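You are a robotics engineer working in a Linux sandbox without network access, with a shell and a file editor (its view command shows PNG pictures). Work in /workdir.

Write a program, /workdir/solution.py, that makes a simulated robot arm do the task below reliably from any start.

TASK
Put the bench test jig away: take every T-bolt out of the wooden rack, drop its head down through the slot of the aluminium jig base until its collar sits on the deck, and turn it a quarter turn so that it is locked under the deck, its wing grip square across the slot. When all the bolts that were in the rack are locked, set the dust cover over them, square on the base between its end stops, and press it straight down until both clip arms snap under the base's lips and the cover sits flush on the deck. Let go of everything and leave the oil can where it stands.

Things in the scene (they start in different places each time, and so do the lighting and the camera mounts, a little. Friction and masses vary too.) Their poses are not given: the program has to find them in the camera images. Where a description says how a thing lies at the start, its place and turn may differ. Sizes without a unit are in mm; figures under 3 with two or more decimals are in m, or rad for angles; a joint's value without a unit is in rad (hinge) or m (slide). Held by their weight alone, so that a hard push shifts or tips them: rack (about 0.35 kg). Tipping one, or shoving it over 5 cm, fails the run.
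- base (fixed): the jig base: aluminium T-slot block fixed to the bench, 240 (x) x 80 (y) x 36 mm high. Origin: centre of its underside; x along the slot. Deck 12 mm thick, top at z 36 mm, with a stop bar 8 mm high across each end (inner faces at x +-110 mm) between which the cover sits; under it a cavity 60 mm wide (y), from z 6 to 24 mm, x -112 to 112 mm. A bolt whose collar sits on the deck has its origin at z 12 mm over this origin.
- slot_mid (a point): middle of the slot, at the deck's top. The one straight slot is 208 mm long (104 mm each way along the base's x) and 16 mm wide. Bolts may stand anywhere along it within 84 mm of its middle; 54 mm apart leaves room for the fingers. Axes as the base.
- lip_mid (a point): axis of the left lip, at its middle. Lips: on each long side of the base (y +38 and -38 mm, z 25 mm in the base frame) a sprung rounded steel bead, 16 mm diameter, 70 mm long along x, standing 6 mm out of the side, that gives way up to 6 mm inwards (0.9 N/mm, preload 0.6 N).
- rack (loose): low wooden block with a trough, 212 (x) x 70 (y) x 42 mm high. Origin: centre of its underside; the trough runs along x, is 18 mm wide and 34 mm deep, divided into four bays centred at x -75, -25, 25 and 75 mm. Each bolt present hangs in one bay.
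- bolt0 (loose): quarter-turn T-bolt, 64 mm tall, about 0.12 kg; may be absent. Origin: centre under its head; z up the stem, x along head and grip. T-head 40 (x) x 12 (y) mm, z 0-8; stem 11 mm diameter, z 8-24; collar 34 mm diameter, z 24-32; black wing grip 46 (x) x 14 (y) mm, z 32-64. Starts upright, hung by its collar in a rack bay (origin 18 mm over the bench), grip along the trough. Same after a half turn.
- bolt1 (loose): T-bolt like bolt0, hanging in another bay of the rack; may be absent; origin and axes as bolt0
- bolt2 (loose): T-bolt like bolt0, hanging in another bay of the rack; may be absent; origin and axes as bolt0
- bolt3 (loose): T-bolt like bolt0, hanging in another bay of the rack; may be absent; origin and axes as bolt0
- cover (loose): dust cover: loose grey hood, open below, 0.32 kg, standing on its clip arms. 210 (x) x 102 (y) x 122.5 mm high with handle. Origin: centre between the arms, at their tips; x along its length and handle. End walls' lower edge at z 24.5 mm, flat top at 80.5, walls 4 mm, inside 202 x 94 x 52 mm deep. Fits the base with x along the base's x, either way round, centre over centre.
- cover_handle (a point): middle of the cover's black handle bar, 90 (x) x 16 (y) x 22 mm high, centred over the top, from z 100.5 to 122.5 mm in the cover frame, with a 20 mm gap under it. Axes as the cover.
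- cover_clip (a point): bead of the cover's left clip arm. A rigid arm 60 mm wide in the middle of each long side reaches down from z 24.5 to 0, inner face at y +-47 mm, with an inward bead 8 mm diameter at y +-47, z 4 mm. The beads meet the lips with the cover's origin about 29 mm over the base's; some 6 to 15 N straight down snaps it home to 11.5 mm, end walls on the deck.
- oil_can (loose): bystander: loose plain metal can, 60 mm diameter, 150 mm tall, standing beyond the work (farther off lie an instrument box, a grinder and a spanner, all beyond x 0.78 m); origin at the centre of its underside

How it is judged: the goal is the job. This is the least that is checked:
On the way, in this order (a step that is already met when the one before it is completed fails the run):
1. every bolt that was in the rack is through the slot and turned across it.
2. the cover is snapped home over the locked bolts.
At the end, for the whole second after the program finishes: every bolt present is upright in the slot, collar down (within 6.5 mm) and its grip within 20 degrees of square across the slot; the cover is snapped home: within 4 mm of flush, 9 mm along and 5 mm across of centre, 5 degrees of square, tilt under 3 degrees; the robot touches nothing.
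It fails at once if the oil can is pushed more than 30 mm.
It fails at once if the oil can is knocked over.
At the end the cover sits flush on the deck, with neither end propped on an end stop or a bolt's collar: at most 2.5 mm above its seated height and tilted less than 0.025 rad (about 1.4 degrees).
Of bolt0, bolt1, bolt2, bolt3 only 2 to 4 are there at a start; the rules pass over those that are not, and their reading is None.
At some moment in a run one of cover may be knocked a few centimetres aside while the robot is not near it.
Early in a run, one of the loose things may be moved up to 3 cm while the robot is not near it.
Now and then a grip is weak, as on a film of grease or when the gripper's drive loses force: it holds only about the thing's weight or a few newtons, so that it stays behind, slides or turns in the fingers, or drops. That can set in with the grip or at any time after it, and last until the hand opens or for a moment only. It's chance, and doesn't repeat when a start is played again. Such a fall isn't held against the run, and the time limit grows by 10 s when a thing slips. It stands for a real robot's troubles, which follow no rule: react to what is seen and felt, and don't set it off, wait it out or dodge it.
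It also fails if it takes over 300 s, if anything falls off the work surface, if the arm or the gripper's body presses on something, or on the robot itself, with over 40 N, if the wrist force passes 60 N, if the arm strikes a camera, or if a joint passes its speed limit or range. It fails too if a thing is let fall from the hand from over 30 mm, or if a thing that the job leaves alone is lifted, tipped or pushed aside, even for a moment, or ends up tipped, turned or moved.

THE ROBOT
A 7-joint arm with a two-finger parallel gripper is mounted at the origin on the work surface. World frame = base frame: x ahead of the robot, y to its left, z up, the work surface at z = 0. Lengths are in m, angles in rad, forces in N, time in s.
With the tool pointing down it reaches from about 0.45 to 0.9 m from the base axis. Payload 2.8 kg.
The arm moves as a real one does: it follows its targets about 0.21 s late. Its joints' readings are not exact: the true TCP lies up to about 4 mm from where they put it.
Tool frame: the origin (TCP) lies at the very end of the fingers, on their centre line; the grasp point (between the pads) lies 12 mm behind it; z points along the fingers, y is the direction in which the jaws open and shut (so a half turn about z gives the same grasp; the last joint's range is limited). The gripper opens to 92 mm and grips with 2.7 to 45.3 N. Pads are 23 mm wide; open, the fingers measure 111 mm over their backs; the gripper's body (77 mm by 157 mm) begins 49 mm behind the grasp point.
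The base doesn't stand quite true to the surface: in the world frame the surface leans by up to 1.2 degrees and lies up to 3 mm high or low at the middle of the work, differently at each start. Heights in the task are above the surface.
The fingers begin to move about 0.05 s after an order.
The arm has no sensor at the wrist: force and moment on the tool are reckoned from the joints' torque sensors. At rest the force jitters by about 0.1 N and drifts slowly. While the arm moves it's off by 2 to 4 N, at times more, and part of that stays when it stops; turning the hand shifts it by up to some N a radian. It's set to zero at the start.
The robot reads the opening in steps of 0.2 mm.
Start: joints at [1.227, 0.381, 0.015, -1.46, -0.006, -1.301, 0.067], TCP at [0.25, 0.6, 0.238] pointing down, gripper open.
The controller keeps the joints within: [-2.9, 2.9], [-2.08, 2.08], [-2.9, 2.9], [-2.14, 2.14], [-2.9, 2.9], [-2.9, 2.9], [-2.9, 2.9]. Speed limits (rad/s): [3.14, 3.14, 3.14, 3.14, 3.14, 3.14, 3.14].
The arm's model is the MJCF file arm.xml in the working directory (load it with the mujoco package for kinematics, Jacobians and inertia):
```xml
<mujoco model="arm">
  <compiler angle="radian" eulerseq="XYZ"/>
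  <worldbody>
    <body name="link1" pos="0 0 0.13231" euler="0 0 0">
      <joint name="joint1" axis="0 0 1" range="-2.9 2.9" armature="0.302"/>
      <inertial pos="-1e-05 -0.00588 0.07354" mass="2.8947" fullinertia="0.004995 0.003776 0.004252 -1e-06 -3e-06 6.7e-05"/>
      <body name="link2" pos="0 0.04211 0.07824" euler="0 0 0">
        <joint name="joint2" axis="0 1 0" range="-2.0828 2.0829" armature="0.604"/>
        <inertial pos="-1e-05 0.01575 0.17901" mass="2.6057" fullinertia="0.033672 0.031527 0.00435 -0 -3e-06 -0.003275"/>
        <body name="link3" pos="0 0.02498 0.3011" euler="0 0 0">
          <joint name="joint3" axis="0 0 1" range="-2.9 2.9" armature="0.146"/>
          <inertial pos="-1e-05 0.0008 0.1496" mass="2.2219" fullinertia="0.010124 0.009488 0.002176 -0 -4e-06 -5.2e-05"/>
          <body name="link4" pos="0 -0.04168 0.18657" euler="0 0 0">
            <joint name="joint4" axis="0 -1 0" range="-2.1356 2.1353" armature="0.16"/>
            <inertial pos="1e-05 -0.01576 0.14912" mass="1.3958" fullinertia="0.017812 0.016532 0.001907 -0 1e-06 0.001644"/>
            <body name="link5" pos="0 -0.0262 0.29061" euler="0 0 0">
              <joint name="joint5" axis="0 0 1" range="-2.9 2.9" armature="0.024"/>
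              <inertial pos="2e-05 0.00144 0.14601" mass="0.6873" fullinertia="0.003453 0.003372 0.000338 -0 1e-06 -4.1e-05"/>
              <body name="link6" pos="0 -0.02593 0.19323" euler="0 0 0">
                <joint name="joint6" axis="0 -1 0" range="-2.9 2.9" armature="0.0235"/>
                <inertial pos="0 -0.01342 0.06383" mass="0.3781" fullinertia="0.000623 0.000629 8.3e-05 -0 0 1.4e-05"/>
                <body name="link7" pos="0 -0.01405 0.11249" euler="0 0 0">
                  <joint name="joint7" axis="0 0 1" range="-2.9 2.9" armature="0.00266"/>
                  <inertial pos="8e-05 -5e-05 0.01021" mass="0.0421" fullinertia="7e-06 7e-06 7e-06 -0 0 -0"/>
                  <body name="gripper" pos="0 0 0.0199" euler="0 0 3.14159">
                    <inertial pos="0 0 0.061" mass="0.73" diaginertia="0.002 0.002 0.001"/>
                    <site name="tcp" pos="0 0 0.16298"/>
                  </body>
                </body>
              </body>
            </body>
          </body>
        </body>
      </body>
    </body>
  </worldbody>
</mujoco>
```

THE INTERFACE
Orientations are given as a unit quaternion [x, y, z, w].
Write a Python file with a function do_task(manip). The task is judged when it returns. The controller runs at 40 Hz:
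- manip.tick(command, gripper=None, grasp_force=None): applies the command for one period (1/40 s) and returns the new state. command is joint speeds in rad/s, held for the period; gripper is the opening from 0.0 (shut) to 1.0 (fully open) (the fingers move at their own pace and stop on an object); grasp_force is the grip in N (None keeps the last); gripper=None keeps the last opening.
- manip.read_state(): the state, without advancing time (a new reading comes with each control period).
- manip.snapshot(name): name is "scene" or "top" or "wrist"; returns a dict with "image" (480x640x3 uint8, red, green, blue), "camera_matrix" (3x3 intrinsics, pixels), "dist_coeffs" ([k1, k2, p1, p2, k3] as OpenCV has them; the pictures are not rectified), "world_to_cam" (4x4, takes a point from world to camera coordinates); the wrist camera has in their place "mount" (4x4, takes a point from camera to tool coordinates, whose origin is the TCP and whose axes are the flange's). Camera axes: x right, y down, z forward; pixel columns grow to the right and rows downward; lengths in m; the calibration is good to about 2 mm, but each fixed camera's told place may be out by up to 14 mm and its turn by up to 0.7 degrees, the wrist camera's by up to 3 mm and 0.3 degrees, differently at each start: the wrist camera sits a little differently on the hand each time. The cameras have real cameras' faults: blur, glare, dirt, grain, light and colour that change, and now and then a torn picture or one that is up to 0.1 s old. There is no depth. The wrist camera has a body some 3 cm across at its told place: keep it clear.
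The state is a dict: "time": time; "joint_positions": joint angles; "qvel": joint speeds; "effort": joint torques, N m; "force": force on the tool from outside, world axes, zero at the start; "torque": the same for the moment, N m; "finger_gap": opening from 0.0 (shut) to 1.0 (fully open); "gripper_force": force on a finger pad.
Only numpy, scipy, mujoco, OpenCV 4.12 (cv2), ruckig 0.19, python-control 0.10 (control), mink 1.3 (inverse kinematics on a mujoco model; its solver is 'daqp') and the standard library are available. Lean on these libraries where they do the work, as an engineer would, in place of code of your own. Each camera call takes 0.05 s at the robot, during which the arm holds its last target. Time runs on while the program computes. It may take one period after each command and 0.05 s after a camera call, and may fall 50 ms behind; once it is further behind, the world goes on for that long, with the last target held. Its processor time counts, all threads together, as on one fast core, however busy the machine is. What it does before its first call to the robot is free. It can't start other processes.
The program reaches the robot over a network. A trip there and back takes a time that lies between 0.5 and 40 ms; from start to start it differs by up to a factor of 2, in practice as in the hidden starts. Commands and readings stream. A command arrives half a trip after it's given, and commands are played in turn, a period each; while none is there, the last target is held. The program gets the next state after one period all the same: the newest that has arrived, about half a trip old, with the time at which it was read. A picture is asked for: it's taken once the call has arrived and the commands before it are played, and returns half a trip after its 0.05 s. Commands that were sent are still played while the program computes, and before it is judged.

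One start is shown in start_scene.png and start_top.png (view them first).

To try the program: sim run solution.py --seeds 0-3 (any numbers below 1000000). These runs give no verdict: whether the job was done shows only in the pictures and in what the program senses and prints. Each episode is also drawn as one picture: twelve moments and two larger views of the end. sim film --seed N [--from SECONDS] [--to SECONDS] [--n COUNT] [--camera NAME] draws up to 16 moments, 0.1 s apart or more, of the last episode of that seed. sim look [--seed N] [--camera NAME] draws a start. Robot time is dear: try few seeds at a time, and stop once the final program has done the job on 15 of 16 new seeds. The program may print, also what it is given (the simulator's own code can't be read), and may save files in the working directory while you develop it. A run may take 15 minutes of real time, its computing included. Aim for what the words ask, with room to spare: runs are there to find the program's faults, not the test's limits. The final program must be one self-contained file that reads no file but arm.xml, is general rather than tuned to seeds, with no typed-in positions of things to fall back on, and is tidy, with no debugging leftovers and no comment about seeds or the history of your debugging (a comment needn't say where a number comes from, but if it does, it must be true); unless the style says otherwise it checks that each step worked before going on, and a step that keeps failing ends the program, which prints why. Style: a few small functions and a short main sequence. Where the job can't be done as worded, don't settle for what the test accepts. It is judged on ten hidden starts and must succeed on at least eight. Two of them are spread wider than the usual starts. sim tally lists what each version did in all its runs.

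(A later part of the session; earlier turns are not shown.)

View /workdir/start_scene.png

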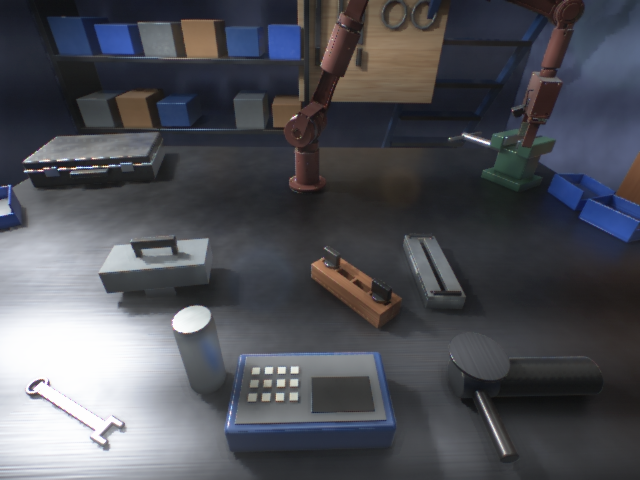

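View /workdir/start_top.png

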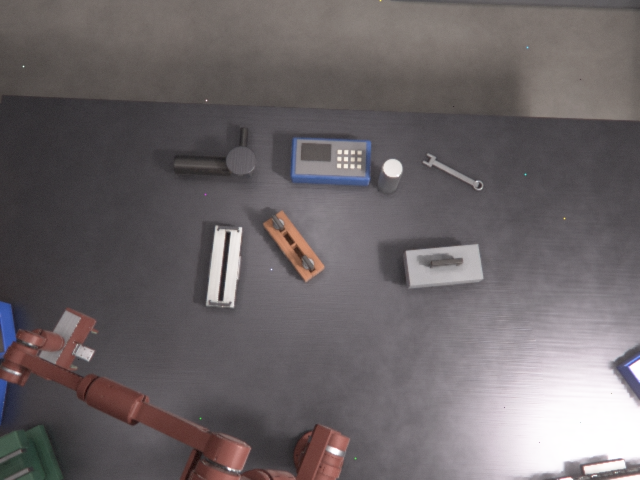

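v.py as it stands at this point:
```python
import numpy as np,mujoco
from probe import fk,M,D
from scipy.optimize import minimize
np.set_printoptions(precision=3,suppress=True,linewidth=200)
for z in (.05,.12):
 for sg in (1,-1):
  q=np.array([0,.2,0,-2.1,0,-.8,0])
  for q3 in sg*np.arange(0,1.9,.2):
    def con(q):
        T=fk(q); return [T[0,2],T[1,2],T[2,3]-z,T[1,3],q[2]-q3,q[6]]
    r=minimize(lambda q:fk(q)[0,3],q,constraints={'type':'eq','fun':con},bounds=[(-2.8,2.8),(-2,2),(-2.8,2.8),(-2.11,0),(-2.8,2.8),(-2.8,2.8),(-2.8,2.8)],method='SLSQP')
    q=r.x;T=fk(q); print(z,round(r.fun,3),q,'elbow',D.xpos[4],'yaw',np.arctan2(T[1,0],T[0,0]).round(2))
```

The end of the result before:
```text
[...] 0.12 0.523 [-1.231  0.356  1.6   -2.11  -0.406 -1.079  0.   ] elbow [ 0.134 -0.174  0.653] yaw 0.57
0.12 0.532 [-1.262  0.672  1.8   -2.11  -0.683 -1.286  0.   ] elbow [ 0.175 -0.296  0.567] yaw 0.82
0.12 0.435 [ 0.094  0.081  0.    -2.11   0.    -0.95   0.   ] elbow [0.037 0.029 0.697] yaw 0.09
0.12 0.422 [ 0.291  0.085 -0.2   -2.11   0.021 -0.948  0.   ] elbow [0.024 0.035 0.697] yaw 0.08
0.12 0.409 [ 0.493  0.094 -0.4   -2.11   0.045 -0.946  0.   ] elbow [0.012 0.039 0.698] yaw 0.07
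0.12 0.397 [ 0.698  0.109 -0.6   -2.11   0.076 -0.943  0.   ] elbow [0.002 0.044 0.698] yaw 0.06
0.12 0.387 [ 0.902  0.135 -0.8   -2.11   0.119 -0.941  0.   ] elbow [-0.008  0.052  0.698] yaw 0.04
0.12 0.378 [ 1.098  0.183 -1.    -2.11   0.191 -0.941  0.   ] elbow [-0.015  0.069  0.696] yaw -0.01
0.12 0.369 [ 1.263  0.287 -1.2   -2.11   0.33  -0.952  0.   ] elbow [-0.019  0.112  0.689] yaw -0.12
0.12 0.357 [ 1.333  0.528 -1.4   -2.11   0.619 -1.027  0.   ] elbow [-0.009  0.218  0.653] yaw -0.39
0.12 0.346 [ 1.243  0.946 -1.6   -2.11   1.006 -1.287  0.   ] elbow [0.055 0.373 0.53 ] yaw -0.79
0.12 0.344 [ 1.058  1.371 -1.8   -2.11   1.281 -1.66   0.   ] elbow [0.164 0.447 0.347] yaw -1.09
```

```bash
cd /workdir; cat > p_arm.py <<'E'
"""Lock the T-bolts of a rack into the jig base, then snap the dust cover over them."""
from collections import deque, namedtuple

import cv2
import mink
import mujoco
import numpy as np
import ruckig
from scipy.ndimage import map_coordinates
from scipy.spatial.transform import Rotation

cv2.setNumThreads(1)
MM = 1e-3
DT = 1 / 40
OPENING = 92 * MM


class StepFailed(Exception):
    """A step did not work and the job cannot go on."""


# ---------------------------------------------------------------- geometry

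def frame(xyz=(0, 0, 0), rotvec=(0, 0, 0)):
    pose = np.eye(4)
    pose[:3, :3] = Rotation.from_rotvec(rotvec).as_matrix()
    pose[:3, 3] = xyz
    return pose


def apply(pose, points):
    return np.asarray(points) @ pose[:3, :3].T + pose[:3, 3]


def yaw_of(pose):
    return np.arctan2(pose[1, 0], pose[0, 0])


def nearest_turn(yaw, near):
    """The one of yaw's half turns that lies nearest to an angle."""
    return near + (yaw - near + np.pi / 2) % np.pi - np.pi / 2


def bearing(point):
    return np.arctan2(point[1], point[0])


# ---------------------------------------------------------------- arm

class Arm:
    """Tool motion. The aim is (radius, bearing, height, yaw, pitch, joint 3); the hand points down at pitch 0."""

    def __init__(self, manip):
        self.manip = manip
        model = mujoco.MjModel.from_xml_path("arm.xml")
        self.plan, self.sensed = mink.Configuration(model), mink.Configuration(model)
        self.tool_task = mink.FrameTask("tcp", "site", position_cost=50.0, orientation_cost=1.0)
        self.elbow_task = mink.PostureTask(model, cost=[0, 0, 1, 0, 0, 0, 0])
        self.limits = [mink.ConfigurationLimit(model, min_distance_from_limits=0.02)]
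        self.state = manip.read_state()
        q = np.array(self.state["joint_positions"])
        self.plan.update(q)
        self.sent, self.due, self.trim = q.copy(), q.copy(), np.zeros(7)
        self.in_transit = deque([q] * 5, maxlen=5)
        self.forces = deque([np.zeros(3)] * 6, maxlen=6)
        self.opening, self.squeeze = OPENING, 40.0
        tool = self.tool()
        self.aim = np.array([np.hypot(*tool[:2, 3]), bearing(tool[:, 3]), tool[2, 3], yaw_of(tool), 0, q[2]])

    def tool(self):
        self.sensed.update(np.array(self.state["joint_positions"]))
        return self.sensed.get_transform_frame_to_world("tcp", "site").as_matrix()

    def aimed_tool(self):
        radius, angle, height, yaw, pitch, _ = self.aim
        place = frame((radius * np.cos(angle), radius * np.sin(angle), height), (0, 0, yaw))
        return place @ frame(rotvec=(np.pi, 0, 0)) @ frame(rotvec=(0, pitch, 0))

    def gap(self):
        return self.state["finger_gap"] * OPENING

    def force(self):
        return np.mean(self.forces, axis=0)

    def step(self, trim=True):
        """One control period. A slow integrator trims away what friction and sag leave of the joint error."""
        self.tool_task.set_target(mink.SE3.from_matrix(self.aimed_tool()))
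        self.elbow_task.set_target(np.full(7, self.aim[5]))
        for _ in range(2):
            speed = mink.solve_ik(self.plan, [self.tool_task, self.elbow_task], DT, "daqp", 1e-3, limits=self.limits)
            self.plan.integrate_inplace(speed, DT)
        advance = 0.24 * (self.in_transit[0] - self.due)
        self.due += advance
        self.in_transit.append(self.plan.q)
        if trim:
            slow = np.abs(advance) < 0.1 * DT
            error = self.due - self.state["joint_positions"]
            self.trim = np.clip(self.trim + 2.5 * DT * slow * error, -0.015, 0.015)
        command = np.clip((self.plan.q + self.trim - self.sent) / DT, -2.2, 2.2)
        self.sent += command * DT
        self.state = self.manip.tick(command, self.opening / OPENING, self.squeeze)
        self.forces.append(np.array(self.state["force"]))
        LOG.append((self.aimed_tool(), self.tool(), self.state, self.trim.copy(), self.plan.q))

    def wait(self, seconds, trim=True):
        for _ in range(round(seconds / DT)):
            self.step(trim)

    def settle(self, within=0.4 * MM, patience=2.0):
        steady = 0
        for _ in range(round(patience / DT)):
            self.step()
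            near = np.linalg.norm(self.tool()[:3, 3] - self.aimed_tool()[:3, 3]) < within
            steady = steady + 1 if near and np.abs(self.plan.q - self.due).max() < 1e-3 else 0
            if steady == 6:
                return

    def move(self, point, yaw=None, pitch=None, elbow=None, speed=0.3, until=None):
        """Move the TCP to a point; returns True if the condition `until` ended the move."""
        goal = [np.hypot(*point[:2]), bearing(point), point[2], yaw, pitch, elbow]
        request = ruckig.InputParameter(6)
        request.current_position = list(self.aim)
        request.target_position = [old if new is None else new for old, new in zip(self.aim, goal)]
        request.max_velocity = [speed, speed / self.aim[0], speed, 1.3, 0.7, 0.9]
        request.max_acceleration = [0.6, 1.0, 0.6, 3.0, 1.5, 1.5]
        request.max_jerk = [3.0, 5.0, 3.0, 15.0, 8.0, 8.0]
        request.synchronization = ruckig.Synchronization.Phase
        path = ruckig.Trajectory(6)
        ruckig.Ruckig(6).calculate(request, path)
        for t in np.arange(DT, path.duration + DT, DT):
            self.aim = np.array(path.at_time(min(t, path.duration))[0])
            self.step()
            if until and until():
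                return True
        return False

LOG = []
E
cat p_arm.py > probe2.py; cat >> probe2.py <<'E'
import pickle,os
def do_task(m):
    a=Arm(m); shots=[]
    def shot():
        d=m.snapshot('wrist'); d['tool']=a.tool(); d['gap']=a.gap(); shots.append(d)
    for b in (.5,0,-.5):
        a.move((.62*np.cos(b),.62*np.sin(b),.42),yaw=b,speed=.5); a.settle(); shot()
    if not os.path.exists('data/s0.pkl'):
        a.move((.4,-.1,.25),yaw=0,elbow=-1.2); a.wait(3)
        a.move((.4,-.1,.2),speed=.02); a.wait(2)
        a.move((.4,-.1,.2),yaw=1.57); a.wait(2)
        a.move((.6,-.1,.25),yaw=0,elbow=0); a.wait(3)
        a.move((.6,-.098,.25)); a.wait(2)
        a.move((.6,-.098,.2),speed=.02); a.wait(2)
    pickle.dump((shots,LOG),open('data/s%d.pkl'%len([f for f in os.listdir('data') if f[0]=='s']),'wb'))
E
sim run probe2.py --seeds 11;  sim run probe2.py --seeds 1; sim run probe2.py --seeds 9; sim run probe2.py --seeds 5; ls data; python -c "import matplotlib"
```

```text
seed 11: ran (38.43 s)
  peaks (forces smoothed over 0.04 s; joint_speed as a share of its limit): {'wrist_N': 1.0, 'joint_speed': 0.44}
seed 11 drawn, picture: /workdir/pics/film_2_11.png
1 run
seed 1: ran (12.68 s)
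  peaks (forces smoothed over 0.04 s; joint_speed as a share of its limit): {'wrist_N': 1.01, 'joint_speed': 0.22}
seed 1 drawn, picture: /workdir/pics/film_3_1.png
1 run
seed 9: ran (12.72 s)
  peaks (forces smoothed over 0.04 s; joint_speed as a share of its limit): {'wrist_N': 0.91, 'joint_speed': 0.22}
seed 9 drawn, picture: /workdir/pics/film_4_9.png
1 run
seed 5: ran (12.71 s)
  peaks (forces smoothed over 0.04 s; joint_speed as a share of its limit): {'wrist_N': 0.79, 'joint_speed': 0.22}
seed 5 drawn, picture: /workdir/pics/film_5_5.png
1 run
p0.pkl
s0.pkl
s1.pkl
s2.pkl
s3.pkl
```

```bash
cd /workdir; cat > v.py <<'E'
import pickle,cv2,numpy as np,matplotlib.pyplot as plt
ims=[]
for k in range(4):
    shots,log=pickle.load(open(f'data/s{k}.pkl','rb')); ims.append(np.hstack([s['image'][...,::-1] for s in shots]))
cv2.imwrite('m.png',np.vstack(ims))
shots,log=pickle.load(open(f'data/s0.pkl','rb'))
t=[l[2]['time'] for l in log]
f,a=plt.subplots(4,1,figsize=(18,12),sharex=True)
a[0].plot(t,[l[0][:3,3] for l in log]);a[1].plot(t,[(l[1]-l[0])[:3,3]*1e3 for l in log]);a[1].set_ylim(-3,3);a[1].grid()
a[2].plot(t,[l[2]['force'] for l in log]);a[3].plot(t,[l[3]*1e3 for l in log]);a[3].legend(list('1234567'));plt.tight_layout();plt.savefig('m2.png')
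E
python v.py
```

View /workdir/m.png

View /workdir/m2.png

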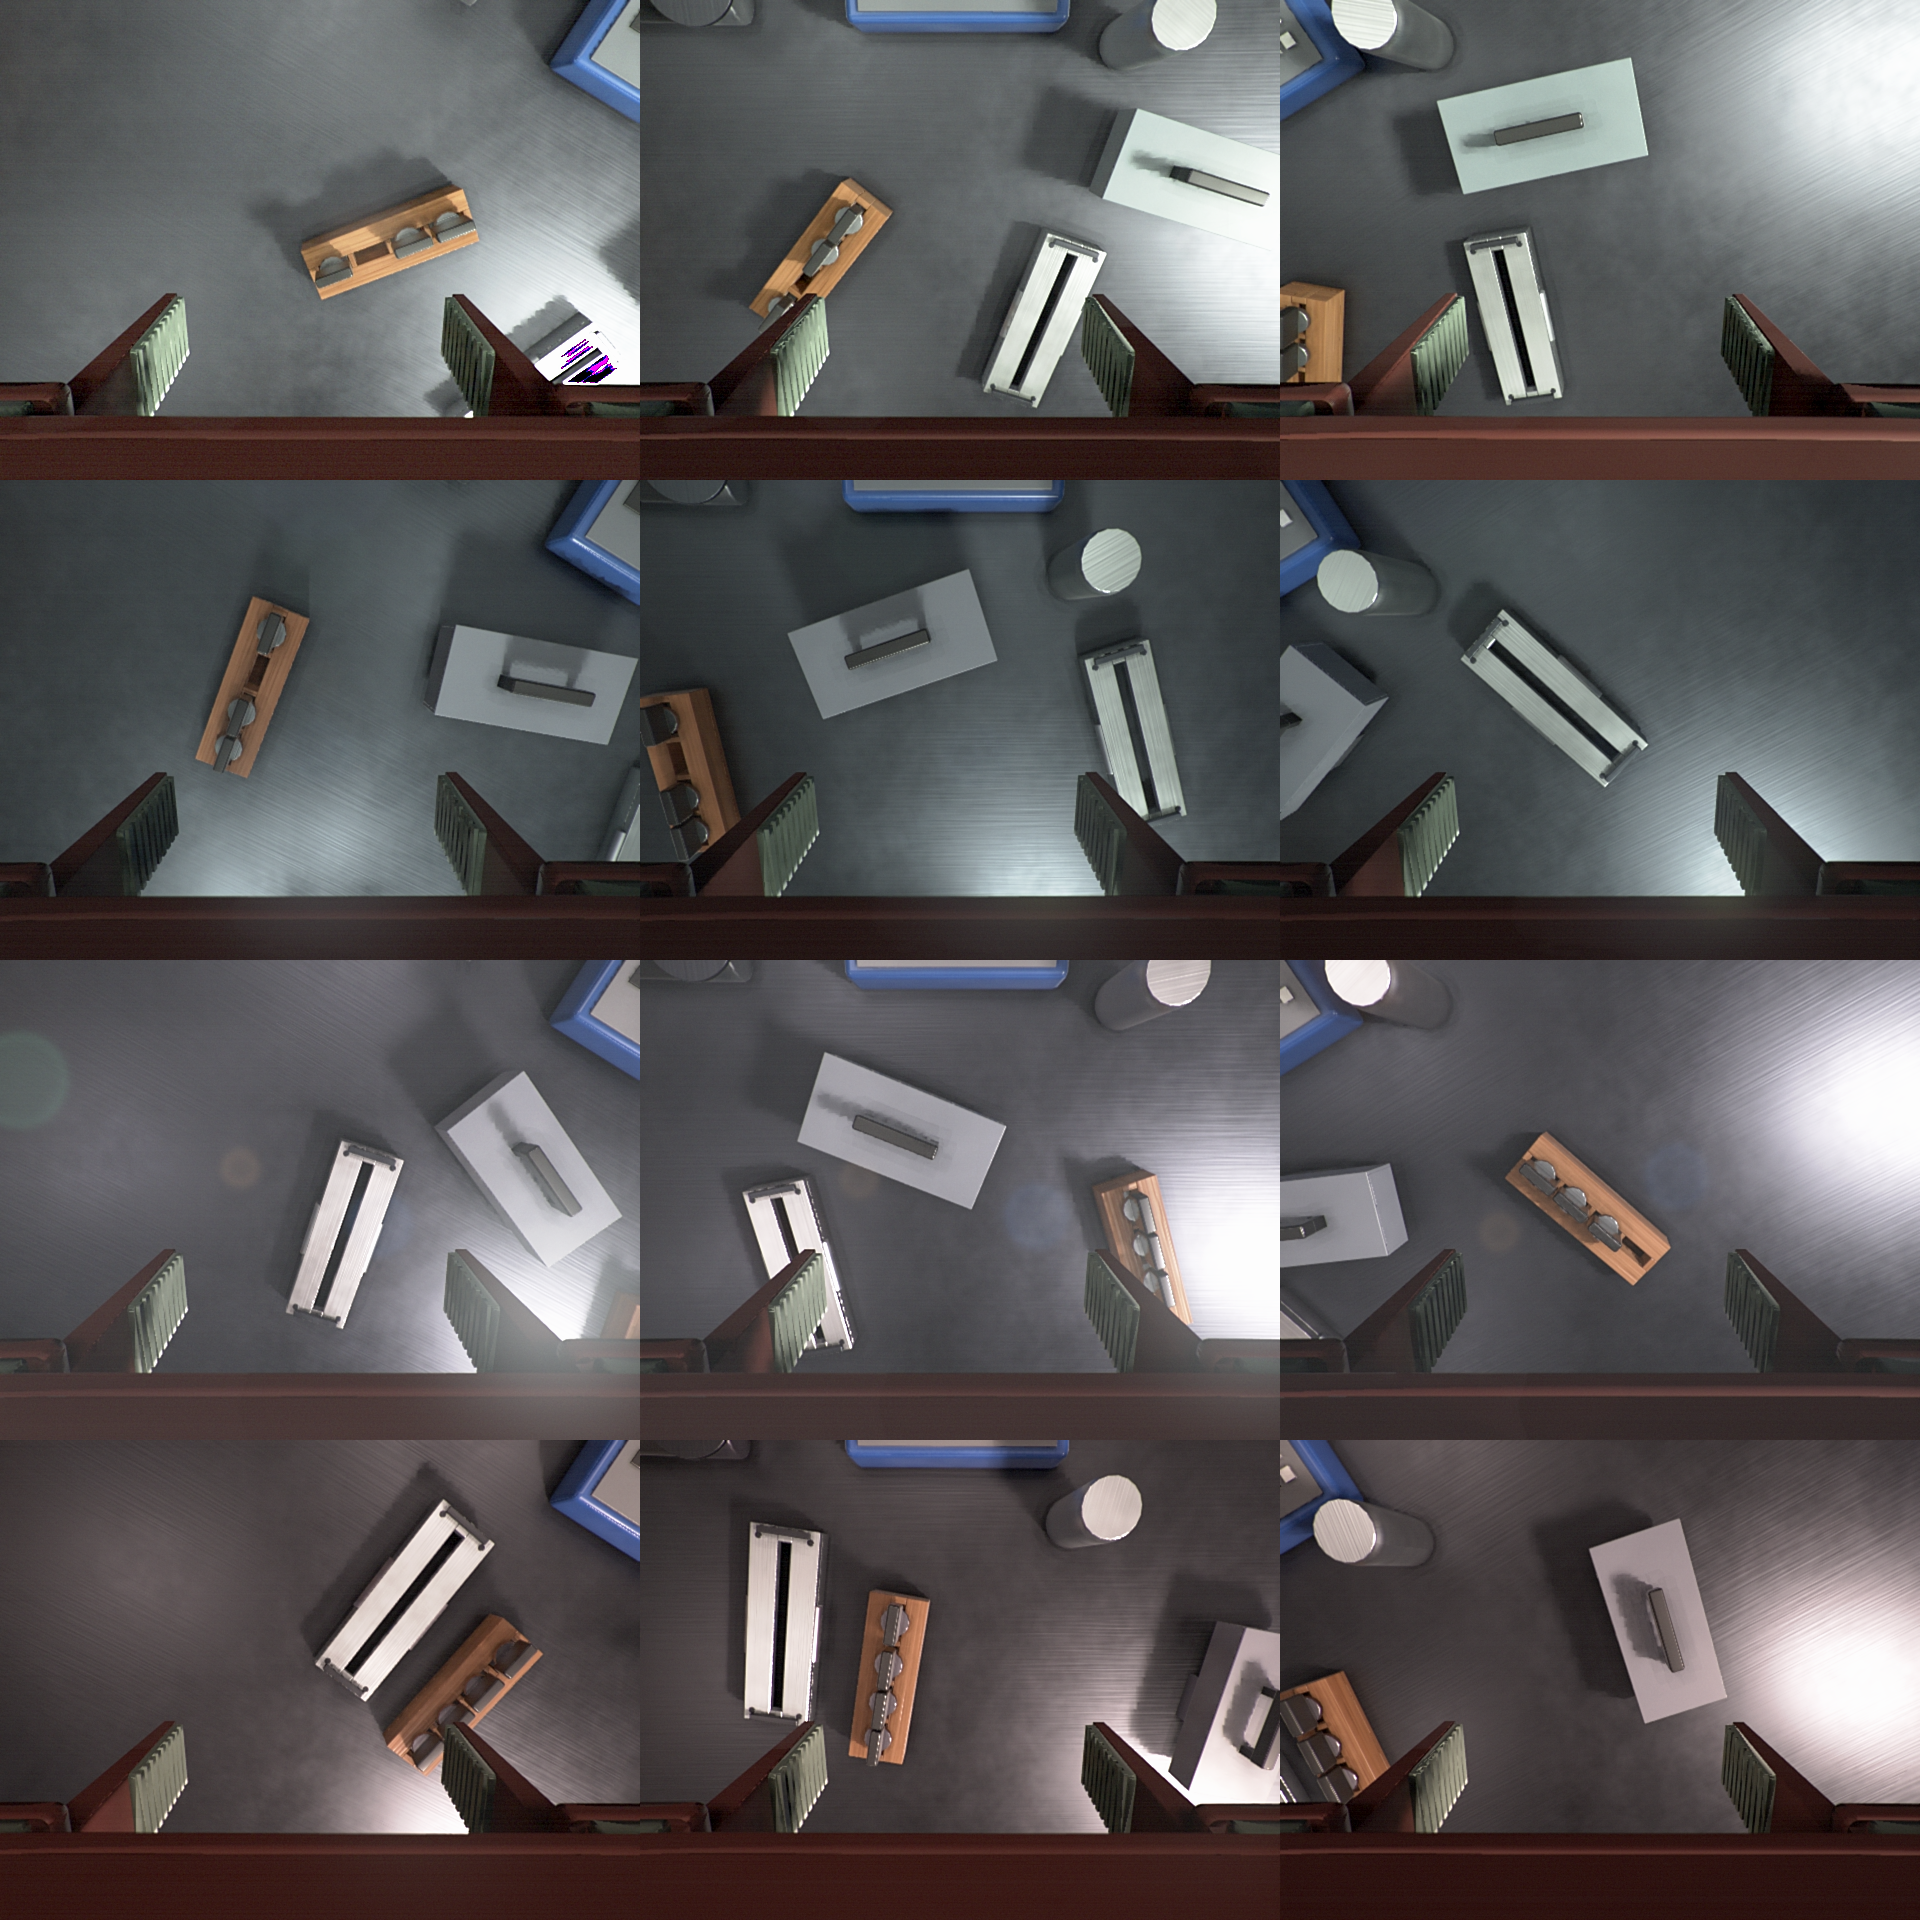

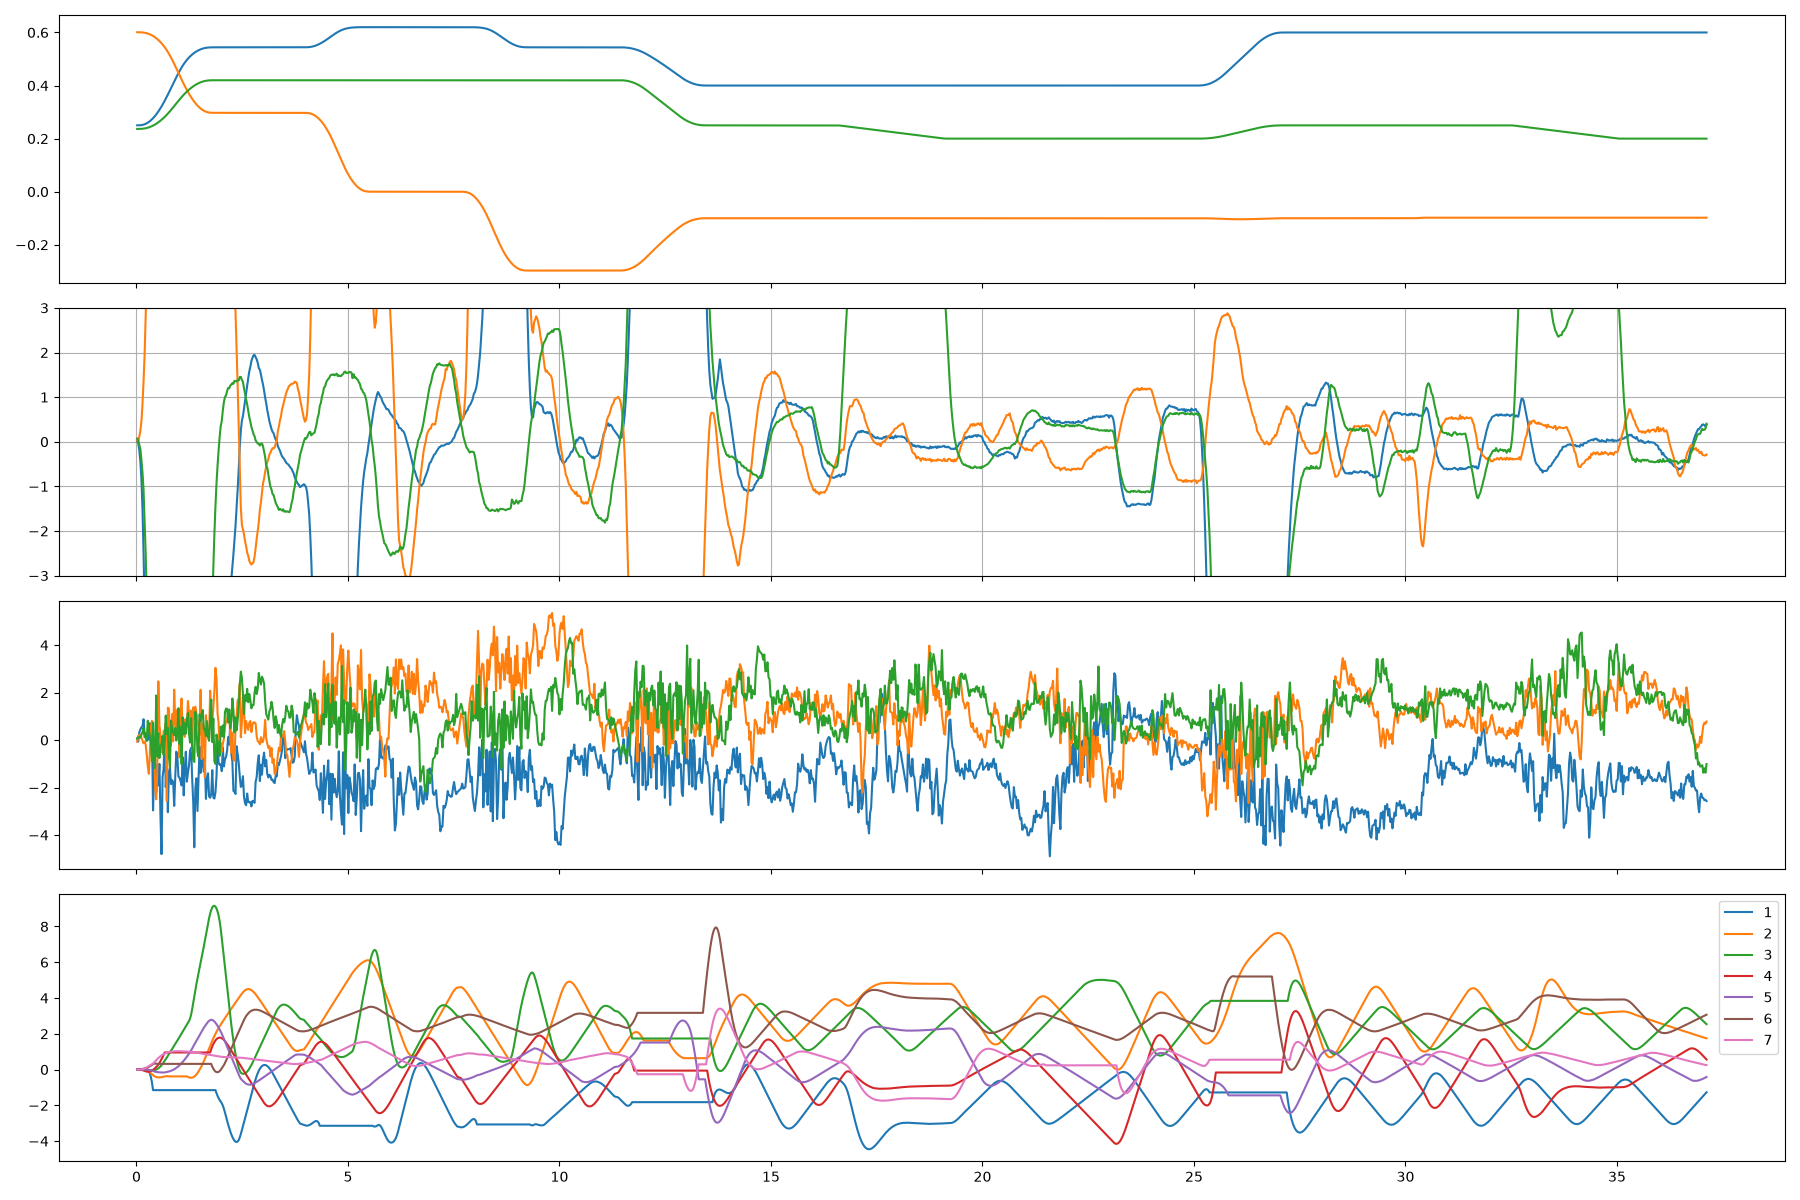

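```bash
cd /workdir; cat > p_vis.py <<'E'


# ---------------------------------------------------------------- shapes

Shape = namedtuple("Shape", "name points tangents solids")


def line(a, b, step=5):
    a, b = np.array(a, float), np.array(b, float)
    count = max(2, round(np.linalg.norm(b - a) / step))
    points = a + np.outer((np.arange(count) + 0.5) / count, b - a)
    return np.hstack([points, np.tile((b - a) / np.linalg.norm(b - a), (count, 1))])


def sides(x0, x1, y, z, step=5):
    return np.vstack([line((x0, s * y, z), (x1, s * y, z), step) for s in (-1, 1)])


def ends(x, y, z, step=5):
    return np.vstack([line((s * x, -y, z), (s * x, y, z), step) for s in (-1, 1)])


def ring(radius, z, count=32):
    a = np.arange(count) * 2 * np.pi / count
    return np.c_[radius * np.cos(a), radius * np.sin(a), z + 0 * a, -np.sin(a), np.cos(a), 0 * a]


def shape(name, edges, solids=()):
    """Edge samples (point, tangent) and the boxes that hide them (half length, half width, bottom, top), in mm."""
    edges = np.vstack(edges)
    boxes = [np.array([(-x, -y, z0), (x, y, z1)]) * MM for x, y, z0, z1 in solids]
    return Shape(name, edges[:, :3] * MM, edges[:, 3:], boxes)


BASE = shape("base", [sides(-118, -38, 40, 36), sides(38, 118, 40, 36), sides(-102, 102, 8, 36),
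                      ends(120, 38, 36), ends(104, 6, 36, 3)])
RACK = shape("rack", [sides(-104, 104, 35, 42), ends(106, 33, 42, 3)])
COVER = shape("cover", [sides(-103, 103, 51, 80.5), ends(105, 49, 80.5),
                        sides(-42, 42, 8, 122.5, 4), ends(45, 6, 122.5, 3)], [(45, 8, 100.5, 122.5)])
BOLT = shape("bolt", [sides(-21, 21, 7, 64, 3), ends(23, 5, 64, 2.5), ring(17, 32)], [(23, 7, 32, 64)])
CAN = shape("oil can", [ring(30, 150)])


# ---------------------------------------------------------------- vision

View = namedtuple("View", "image free matrix tool mount")


def pixels(view, points, mount=None):
    camera = view.tool @ (view.mount if mount is None else mount)
    rays = (points - camera[:3, 3]) @ camera[:3, :3] @ view.matrix.T
    return rays[..., :2] / rays[..., 2:]


def sample(image, uv, order=1):
    return map_coordinates(image, [uv[..., 1], uv[..., 0]], order=order)


def blank_out(view, points, margin=8):
    """Mark the outline of some world points, with a margin in pixels, as hidden."""
    hull = cv2.convexHull(np.clip(pixels(view, points), -2000, 2000).astype(np.int32))
    cv2.fillConvexPoly(view.free, hull, 0)
    cv2.polylines(view.free, [hull], True, 0, 2 * margin)


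def make_view(shots, tool, mount, gap):
    """A rectified median of several pictures, with the parts hidden by the gripper marked."""
    matrix = np.array(shots[0]["camera_matrix"])
    image = np.median([s["image"] for s in shots], axis=0).astype(np.float32)
    image = cv2.undistort(image, matrix, np.array(shots[0]["dist_coeffs"]))
    free = np.zeros(image.shape[:2], np.uint8)
    free[6:-6, 6:-6] = 1
    view = View(image, free, matrix, tool, mount)
    blank_out(view, apply(tool, [(x, y, -0.055) for x in (-0.06, 0.012) for y in (-0.09, 0.09)]))
    finger = np.array([(x, y, z) for x in (-12, 12) for y, z in ((0, 0), (6, 0), (0, -50), (20, -50))]) * MM
    for side in (-1, 1):
        blank_out(view, apply(tool, (finger + (0, gap / 2, 0)) * (1, side, 1)))
    return view


def edge_map(views, corner, size, cell, height):
    """Edge direction (as a doubled angle) and strength over a level plane, averaged over the views."""
    total, count = 0, 0
    for view in views:
        to_camera = np.linalg.inv(view.tool @ view.mount)[:3]
        warp = view.matrix @ to_camera @ [[cell, 0, corner[0]], [0, cell, corner[1]], [0, 0, height], [0, 0, 1]]
        flags = cv2.INTER_LINEAR | cv2.WARP_INVERSE_MAP
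        plan = cv2.warpPerspective(cv2.GaussianBlur(np.sqrt(view.image), (0, 0), 0.8), warp, size, flags=flags)
        seen = cv2.erode(cv2.warpPerspective(view.free, warp, size, flags=flags), np.ones((5, 5)))[..., None]
        gx, gy = (cv2.Sobel(plan, cv2.CV_32F, *d, scale=1 / 8) for d in ((1, 0), (0, 1)))
        xx, yy, xy = (cv2.GaussianBlur(m.mean(2), (0, 0), 0.7) for m in (gx * gx, gy * gy, gx * gy))
        total = total + seen * np.dstack([xx - yy, 2 * xy]) / (xx + yy + 0.06)[..., None]
        count = count + seen
    return (total / np.maximum(count, 1)).astype(np.float32)


def search(views, part, centre, span, cell=2.5 * MM, avoid=()):
    """The upright pose within centre +- span whose edges match best, and its score (1 is perfect)."""
    reach = int(np.linalg.norm(part.points[:, :2], axis=1).max() / cell) + 2
    half = (np.broadcast_to(span, 2) / cell).astype(int)
    corner, size = centre[:2] - (half + reach) * cell, tuple(2 * (half + reach) + 1)
    maps = {z: edge_map(views, corner, size, cell, centre[2] + z) for z in set(part.points[:, 2])}
    grid = centre[:2] + (np.dstack(np.meshgrid(*map(np.arange, 2 * half + 1))) - half) * cell
    allowed = np.ones(grid.shape[:2])
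    for other in avoid:
        allowed *= np.linalg.norm(grid - other[:2, 3], axis=2) > 0.06
    best, found = -1, None
    for yaw in np.linspace(0, np.pi, round(2 * reach), endpoint=False):
        turn = frame(rotvec=(0, 0, yaw))
        cells = np.rint(apply(turn, part.points)[:, :2] / cell).astype(int) + reach
        doubled = 2 * (np.arctan2(part.tangents[:, 1], part.tangents[:, 0]) + yaw)
        score = 0
        for z, edges in maps.items():
            level = part.points[:, 2] == z
            template = np.zeros((2 * reach + 1, 2 * reach + 1, 2), np.float32)
            np.add.at(template, (cells[level, 1], cells[level, 0]), -np.c_[np.cos(doubled), np.sin(doubled)][level])
            score = score + cv2.matchTemplate(edges, template, cv2.TM_CCORR)
        score = score * allowed / len(part.points)
        if score.max() > best:
            best, place = score.max(), grid.reshape(-1, 2)[score.argmax()]
            found = frame((*place, centre[2]), (0, 0, nearest_turn(yaw, bearing(place))))
    return found, best


def visible(view, part, pose):
    """Which edge samples are in the picture and hidden neither by the part itself nor by the gripper."""
    eye = (np.linalg.inv(pose) @ view.tool @ view.mount)[:3, 3]
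    shown = sample(view.free, pixels(view, apply(pose, part.points)), order=0) > 0
    for box in part.solids:
        cuts = (box[:, None] - part.points) / (eye - part.points + 1e-12)
        shown &= cuts.max(0).min(1) < np.maximum(cuts.min(0).max(1), 0) + 0.01
    return shown


def match_edges(view, part, pose, radius):
    """For each visible sample the strongest edge within some pixels across it: points, pixels, normals, weights."""
    shown = visible(view, part, pose)
    points = part.points[shown]
    uv = pixels(view, apply(pose, points))
    along = pixels(view, apply(pose, points + MM * part.tangents[shown])) - uv
    along /= np.linalg.norm(along, axis=1, keepdims=True)
    normal = along[:, ::-1] * (1, -1)
    offsets = np.arange(-radius - 1, radius + 1.01, 0.25)
    strip = uv[:, None, None] + offsets[:, None, None] * normal[:, None, None] \
        + np.arange(-2, 3)[:, None] * along[:, None, None]
    profile = np.sqrt(np.stack([sample(view.image[..., c], strip).mean(2) for c in range(3)]))
    slope, offsets = np.linalg.norm(profile[..., 6:] - profile[..., :-6], axis=0), offsets[3:-3]
    peaks = (slope[:, 1:-1] >= slope[:, :-2]) & (slope[:, 1:-1] > slope[:, 2:])
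    merit = peaks * slope[:, 1:-1] * np.exp(-0.5 * (offsets[1:-1] / radius) ** 2)
    weight = np.clip((merit.max(1, initial=0) - 0.3) / 0.7, 0, 1)
    return points, uv + offsets[1:-1][merit.argmax(1), None] * normal, normal, weight


def fit(views, part, guess, doubt, radii=(7, 4, 2.5, 2), calibrate=False):
    """Refine a pose on the pictures' edges; doubt is the guess's error along and about the part's axes (mm, degrees).

    Returns the pose, the share of the visible edges that support it, and the camera mount (refined if asked).
    """
    scale = np.r_[doubt, [2, 2, 2, 0.2, 0.2, 0.2]] * np.tile(np.repeat([MM, np.pi / 180], 3), 2)
    told = views[0].mount

    def unpack(x):
        x = np.pad(x, (0, 12 - len(x))) * scale
        return guess @ frame(x[:3], x[3:6]), told @ frame(x[6:9], x[9:])

    def misses(x):
        pose, mount = unpack(x)
        return np.concatenate([((pixels(view, apply(pose, points), mount) - uv) * normal).sum(1)
                               for view, (points, uv, normal, _) in zip(views, matches)])

    def residuals(x):
        return np.r_[weights * np.arcsinh(misses(x) / soft) * soft, x]

    x = np.zeros(12 if calibrate else 6)
    for radius in radii:
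        pose, mount = unpack(x)
        matches = [match_edges(view._replace(mount=mount), part, pose, radius) for view in views]
        weights, soft = np.concatenate([m[3] for m in matches]), radius / 4
        x = least_squares(residuals, x, max_nfev=8).x
    support = np.sum(weights * (np.abs(misses(x)) < 1.5)) / max(len(weights), 15)
    pose, mount = unpack(x)
    return pose, support, mount
E
sed -i 's/^from scipy.spatial/from scipy.optimize import least_squares\nfrom scipy.spatial/' p_arm.py
cat > draw.py <<'E'
import cv2,numpy as np
def draw(S,view,items,k=1):
    im=np.clip(view.image,0,255).astype(np.uint8)[...,::-1].copy()
    c,_=cv2.findContours(view.free,cv2.RETR_LIST,cv2.CHAIN_APPROX_SIMPLE); cv2.drawContours(im,c,-1,(255,0,0),1)
    im=cv2.resize(im,None,fx=k,fy=k,interpolation=cv2.INTER_CUBIC)
    for part,pose in items:
        for p in S.pixels(view,S.apply(pose,part.points[S.visible(view,part,pose)])):
            cv2.circle(im,tuple(np.rint((p+.5)*k-.5).astype(int)),1,(0,255,0) ,-1)
    return im
E
cat p_arm.py p_vis.py > lib.py; cat > v.py <<'E'
import pickle,cv2,numpy as np,time,lib as S
from draw import draw
np.set_printoptions(precision=4,suppress=True,linewidth=200)
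ims=[]
for k in range(4):
    shots,log=pickle.load(open(f'data/s{k}.pkl','rb'))
    V=[S.make_view([s],s['tool'],s['mount'],s['gap']) for s in shots]; it=[]
    for P in (S.BASE,S.COVER,S.RACK,S.CAN):
        t=time.time();p,s=S.search(V,P,np.array([.58,0,0]),(.26,.5),avoid=[i[1] for i in it]);t1=time.time()
        _,s2=S.search(V,P,np.array([.58,0,0]),(.26,.5),avoid=[p]);t2=time.time()
        p,su,m=S.fit(V,P,p,(4,4,4,1,1,2));it.append((P,p));print(k,P.name,round(s,2),round(s2,2),round(su,2),p[:3,3],p[:2,2],t1-t,time.time()-t2)
    ims.append(np.hstack([draw(S,v,it) for v in V]))
cv2.imwrite('m.png',np.vstack(ims))
E
python v.py
```

View /workdir/m.png

```text
0 base 0.64 0.45 0.96 [ 0.429  -0.1106 -0.0033] [0.0058 0.0048] 0.8806736469268799 0.06640362739562988
0 cover 0.87 0.49 0.93 [ 0.6267 -0.2757 -0.0032] [-0.0136 -0.0106] 1.5801105499267578 0.06763744354248047
0 rack 0.82 0.63 0.99 [ 0.5165  0.1799 -0.0042] [-0.0043  0.0029] 0.7895574569702148 0.059541940689086914
0 oil can 0.54 0.33 0.79 [ 0.7798 -0.1981 -0.0018] [0.0097 0.0051] 0.22716832160949707 0.03324270248413086
1 base 0.88 0.46 0.96 [ 0.522  -0.2276 -0.0018] [0.0115 0.0039] 0.85552978515625 0.0682213306427002
1 cover 0.84 0.4 0.86 [ 0.6405  0.0723 -0.0024] [ 0.0184 -0.0047] 1.605304479598999 0.07703328132629395
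1 rack 0.77 0.66 0.96 [0.4726 0.352  0.0026] [ 0.018  -0.0052] 0.7705929279327393 0.050460100173950195
1 oil can 0.84 0.42 0.51 [ 0.7257 -0.1387 -0.0078] [0.0035 0.0126] 0.20696806907653809 0.03567242622375488
2 base 0.85 0.5 0.93 [ 0.4469  0.2097 -0.0034] [ 0.011  -0.0107] 0.8780877590179443 0.06583738327026367
2 cover 0.85 0.44 0.96 [ 0.6332  0.0634 -0.0045] [0.0181 0.0002] 1.6111929416656494 0.08172965049743652
2 rack 0.86 0.61 1.0 [ 0.4698 -0.2448 -0.0007] [ 0.0167 -0.0102] 0.7851517200469971 0.05832171440124512
2 oil can 0.52 0.36 0.82 [ 0.7851 -0.1936 -0.0029] [0.0077 0.0041] 0.22019147872924805 0.03376364707946777
3 base 0.89 0.44 0.96 [ 0.6087  0.2181 -0.0013] [ 0.0014 -0.0149] 0.8475909233093262 0.08158564567565918
3 cover 0.84 0.48 0.91 [ 0.5076 -0.359  -0.0115] [ 0.0052 -0.0088] 1.704906702041626 0.05472683906555176
3 rack 0.78 0.62 0.8 [ 0.5474  0.0894 -0.0025] [ 0.0332 -0.0278] 0.7661864757537842 0.06852030754089355
3 oil can 0.73 0.38 0.53 [ 0.7372 -0.1426 -0.0085] [ 0.0059 -0.0017] 0.23339271545410156 0.03936314582824707
```

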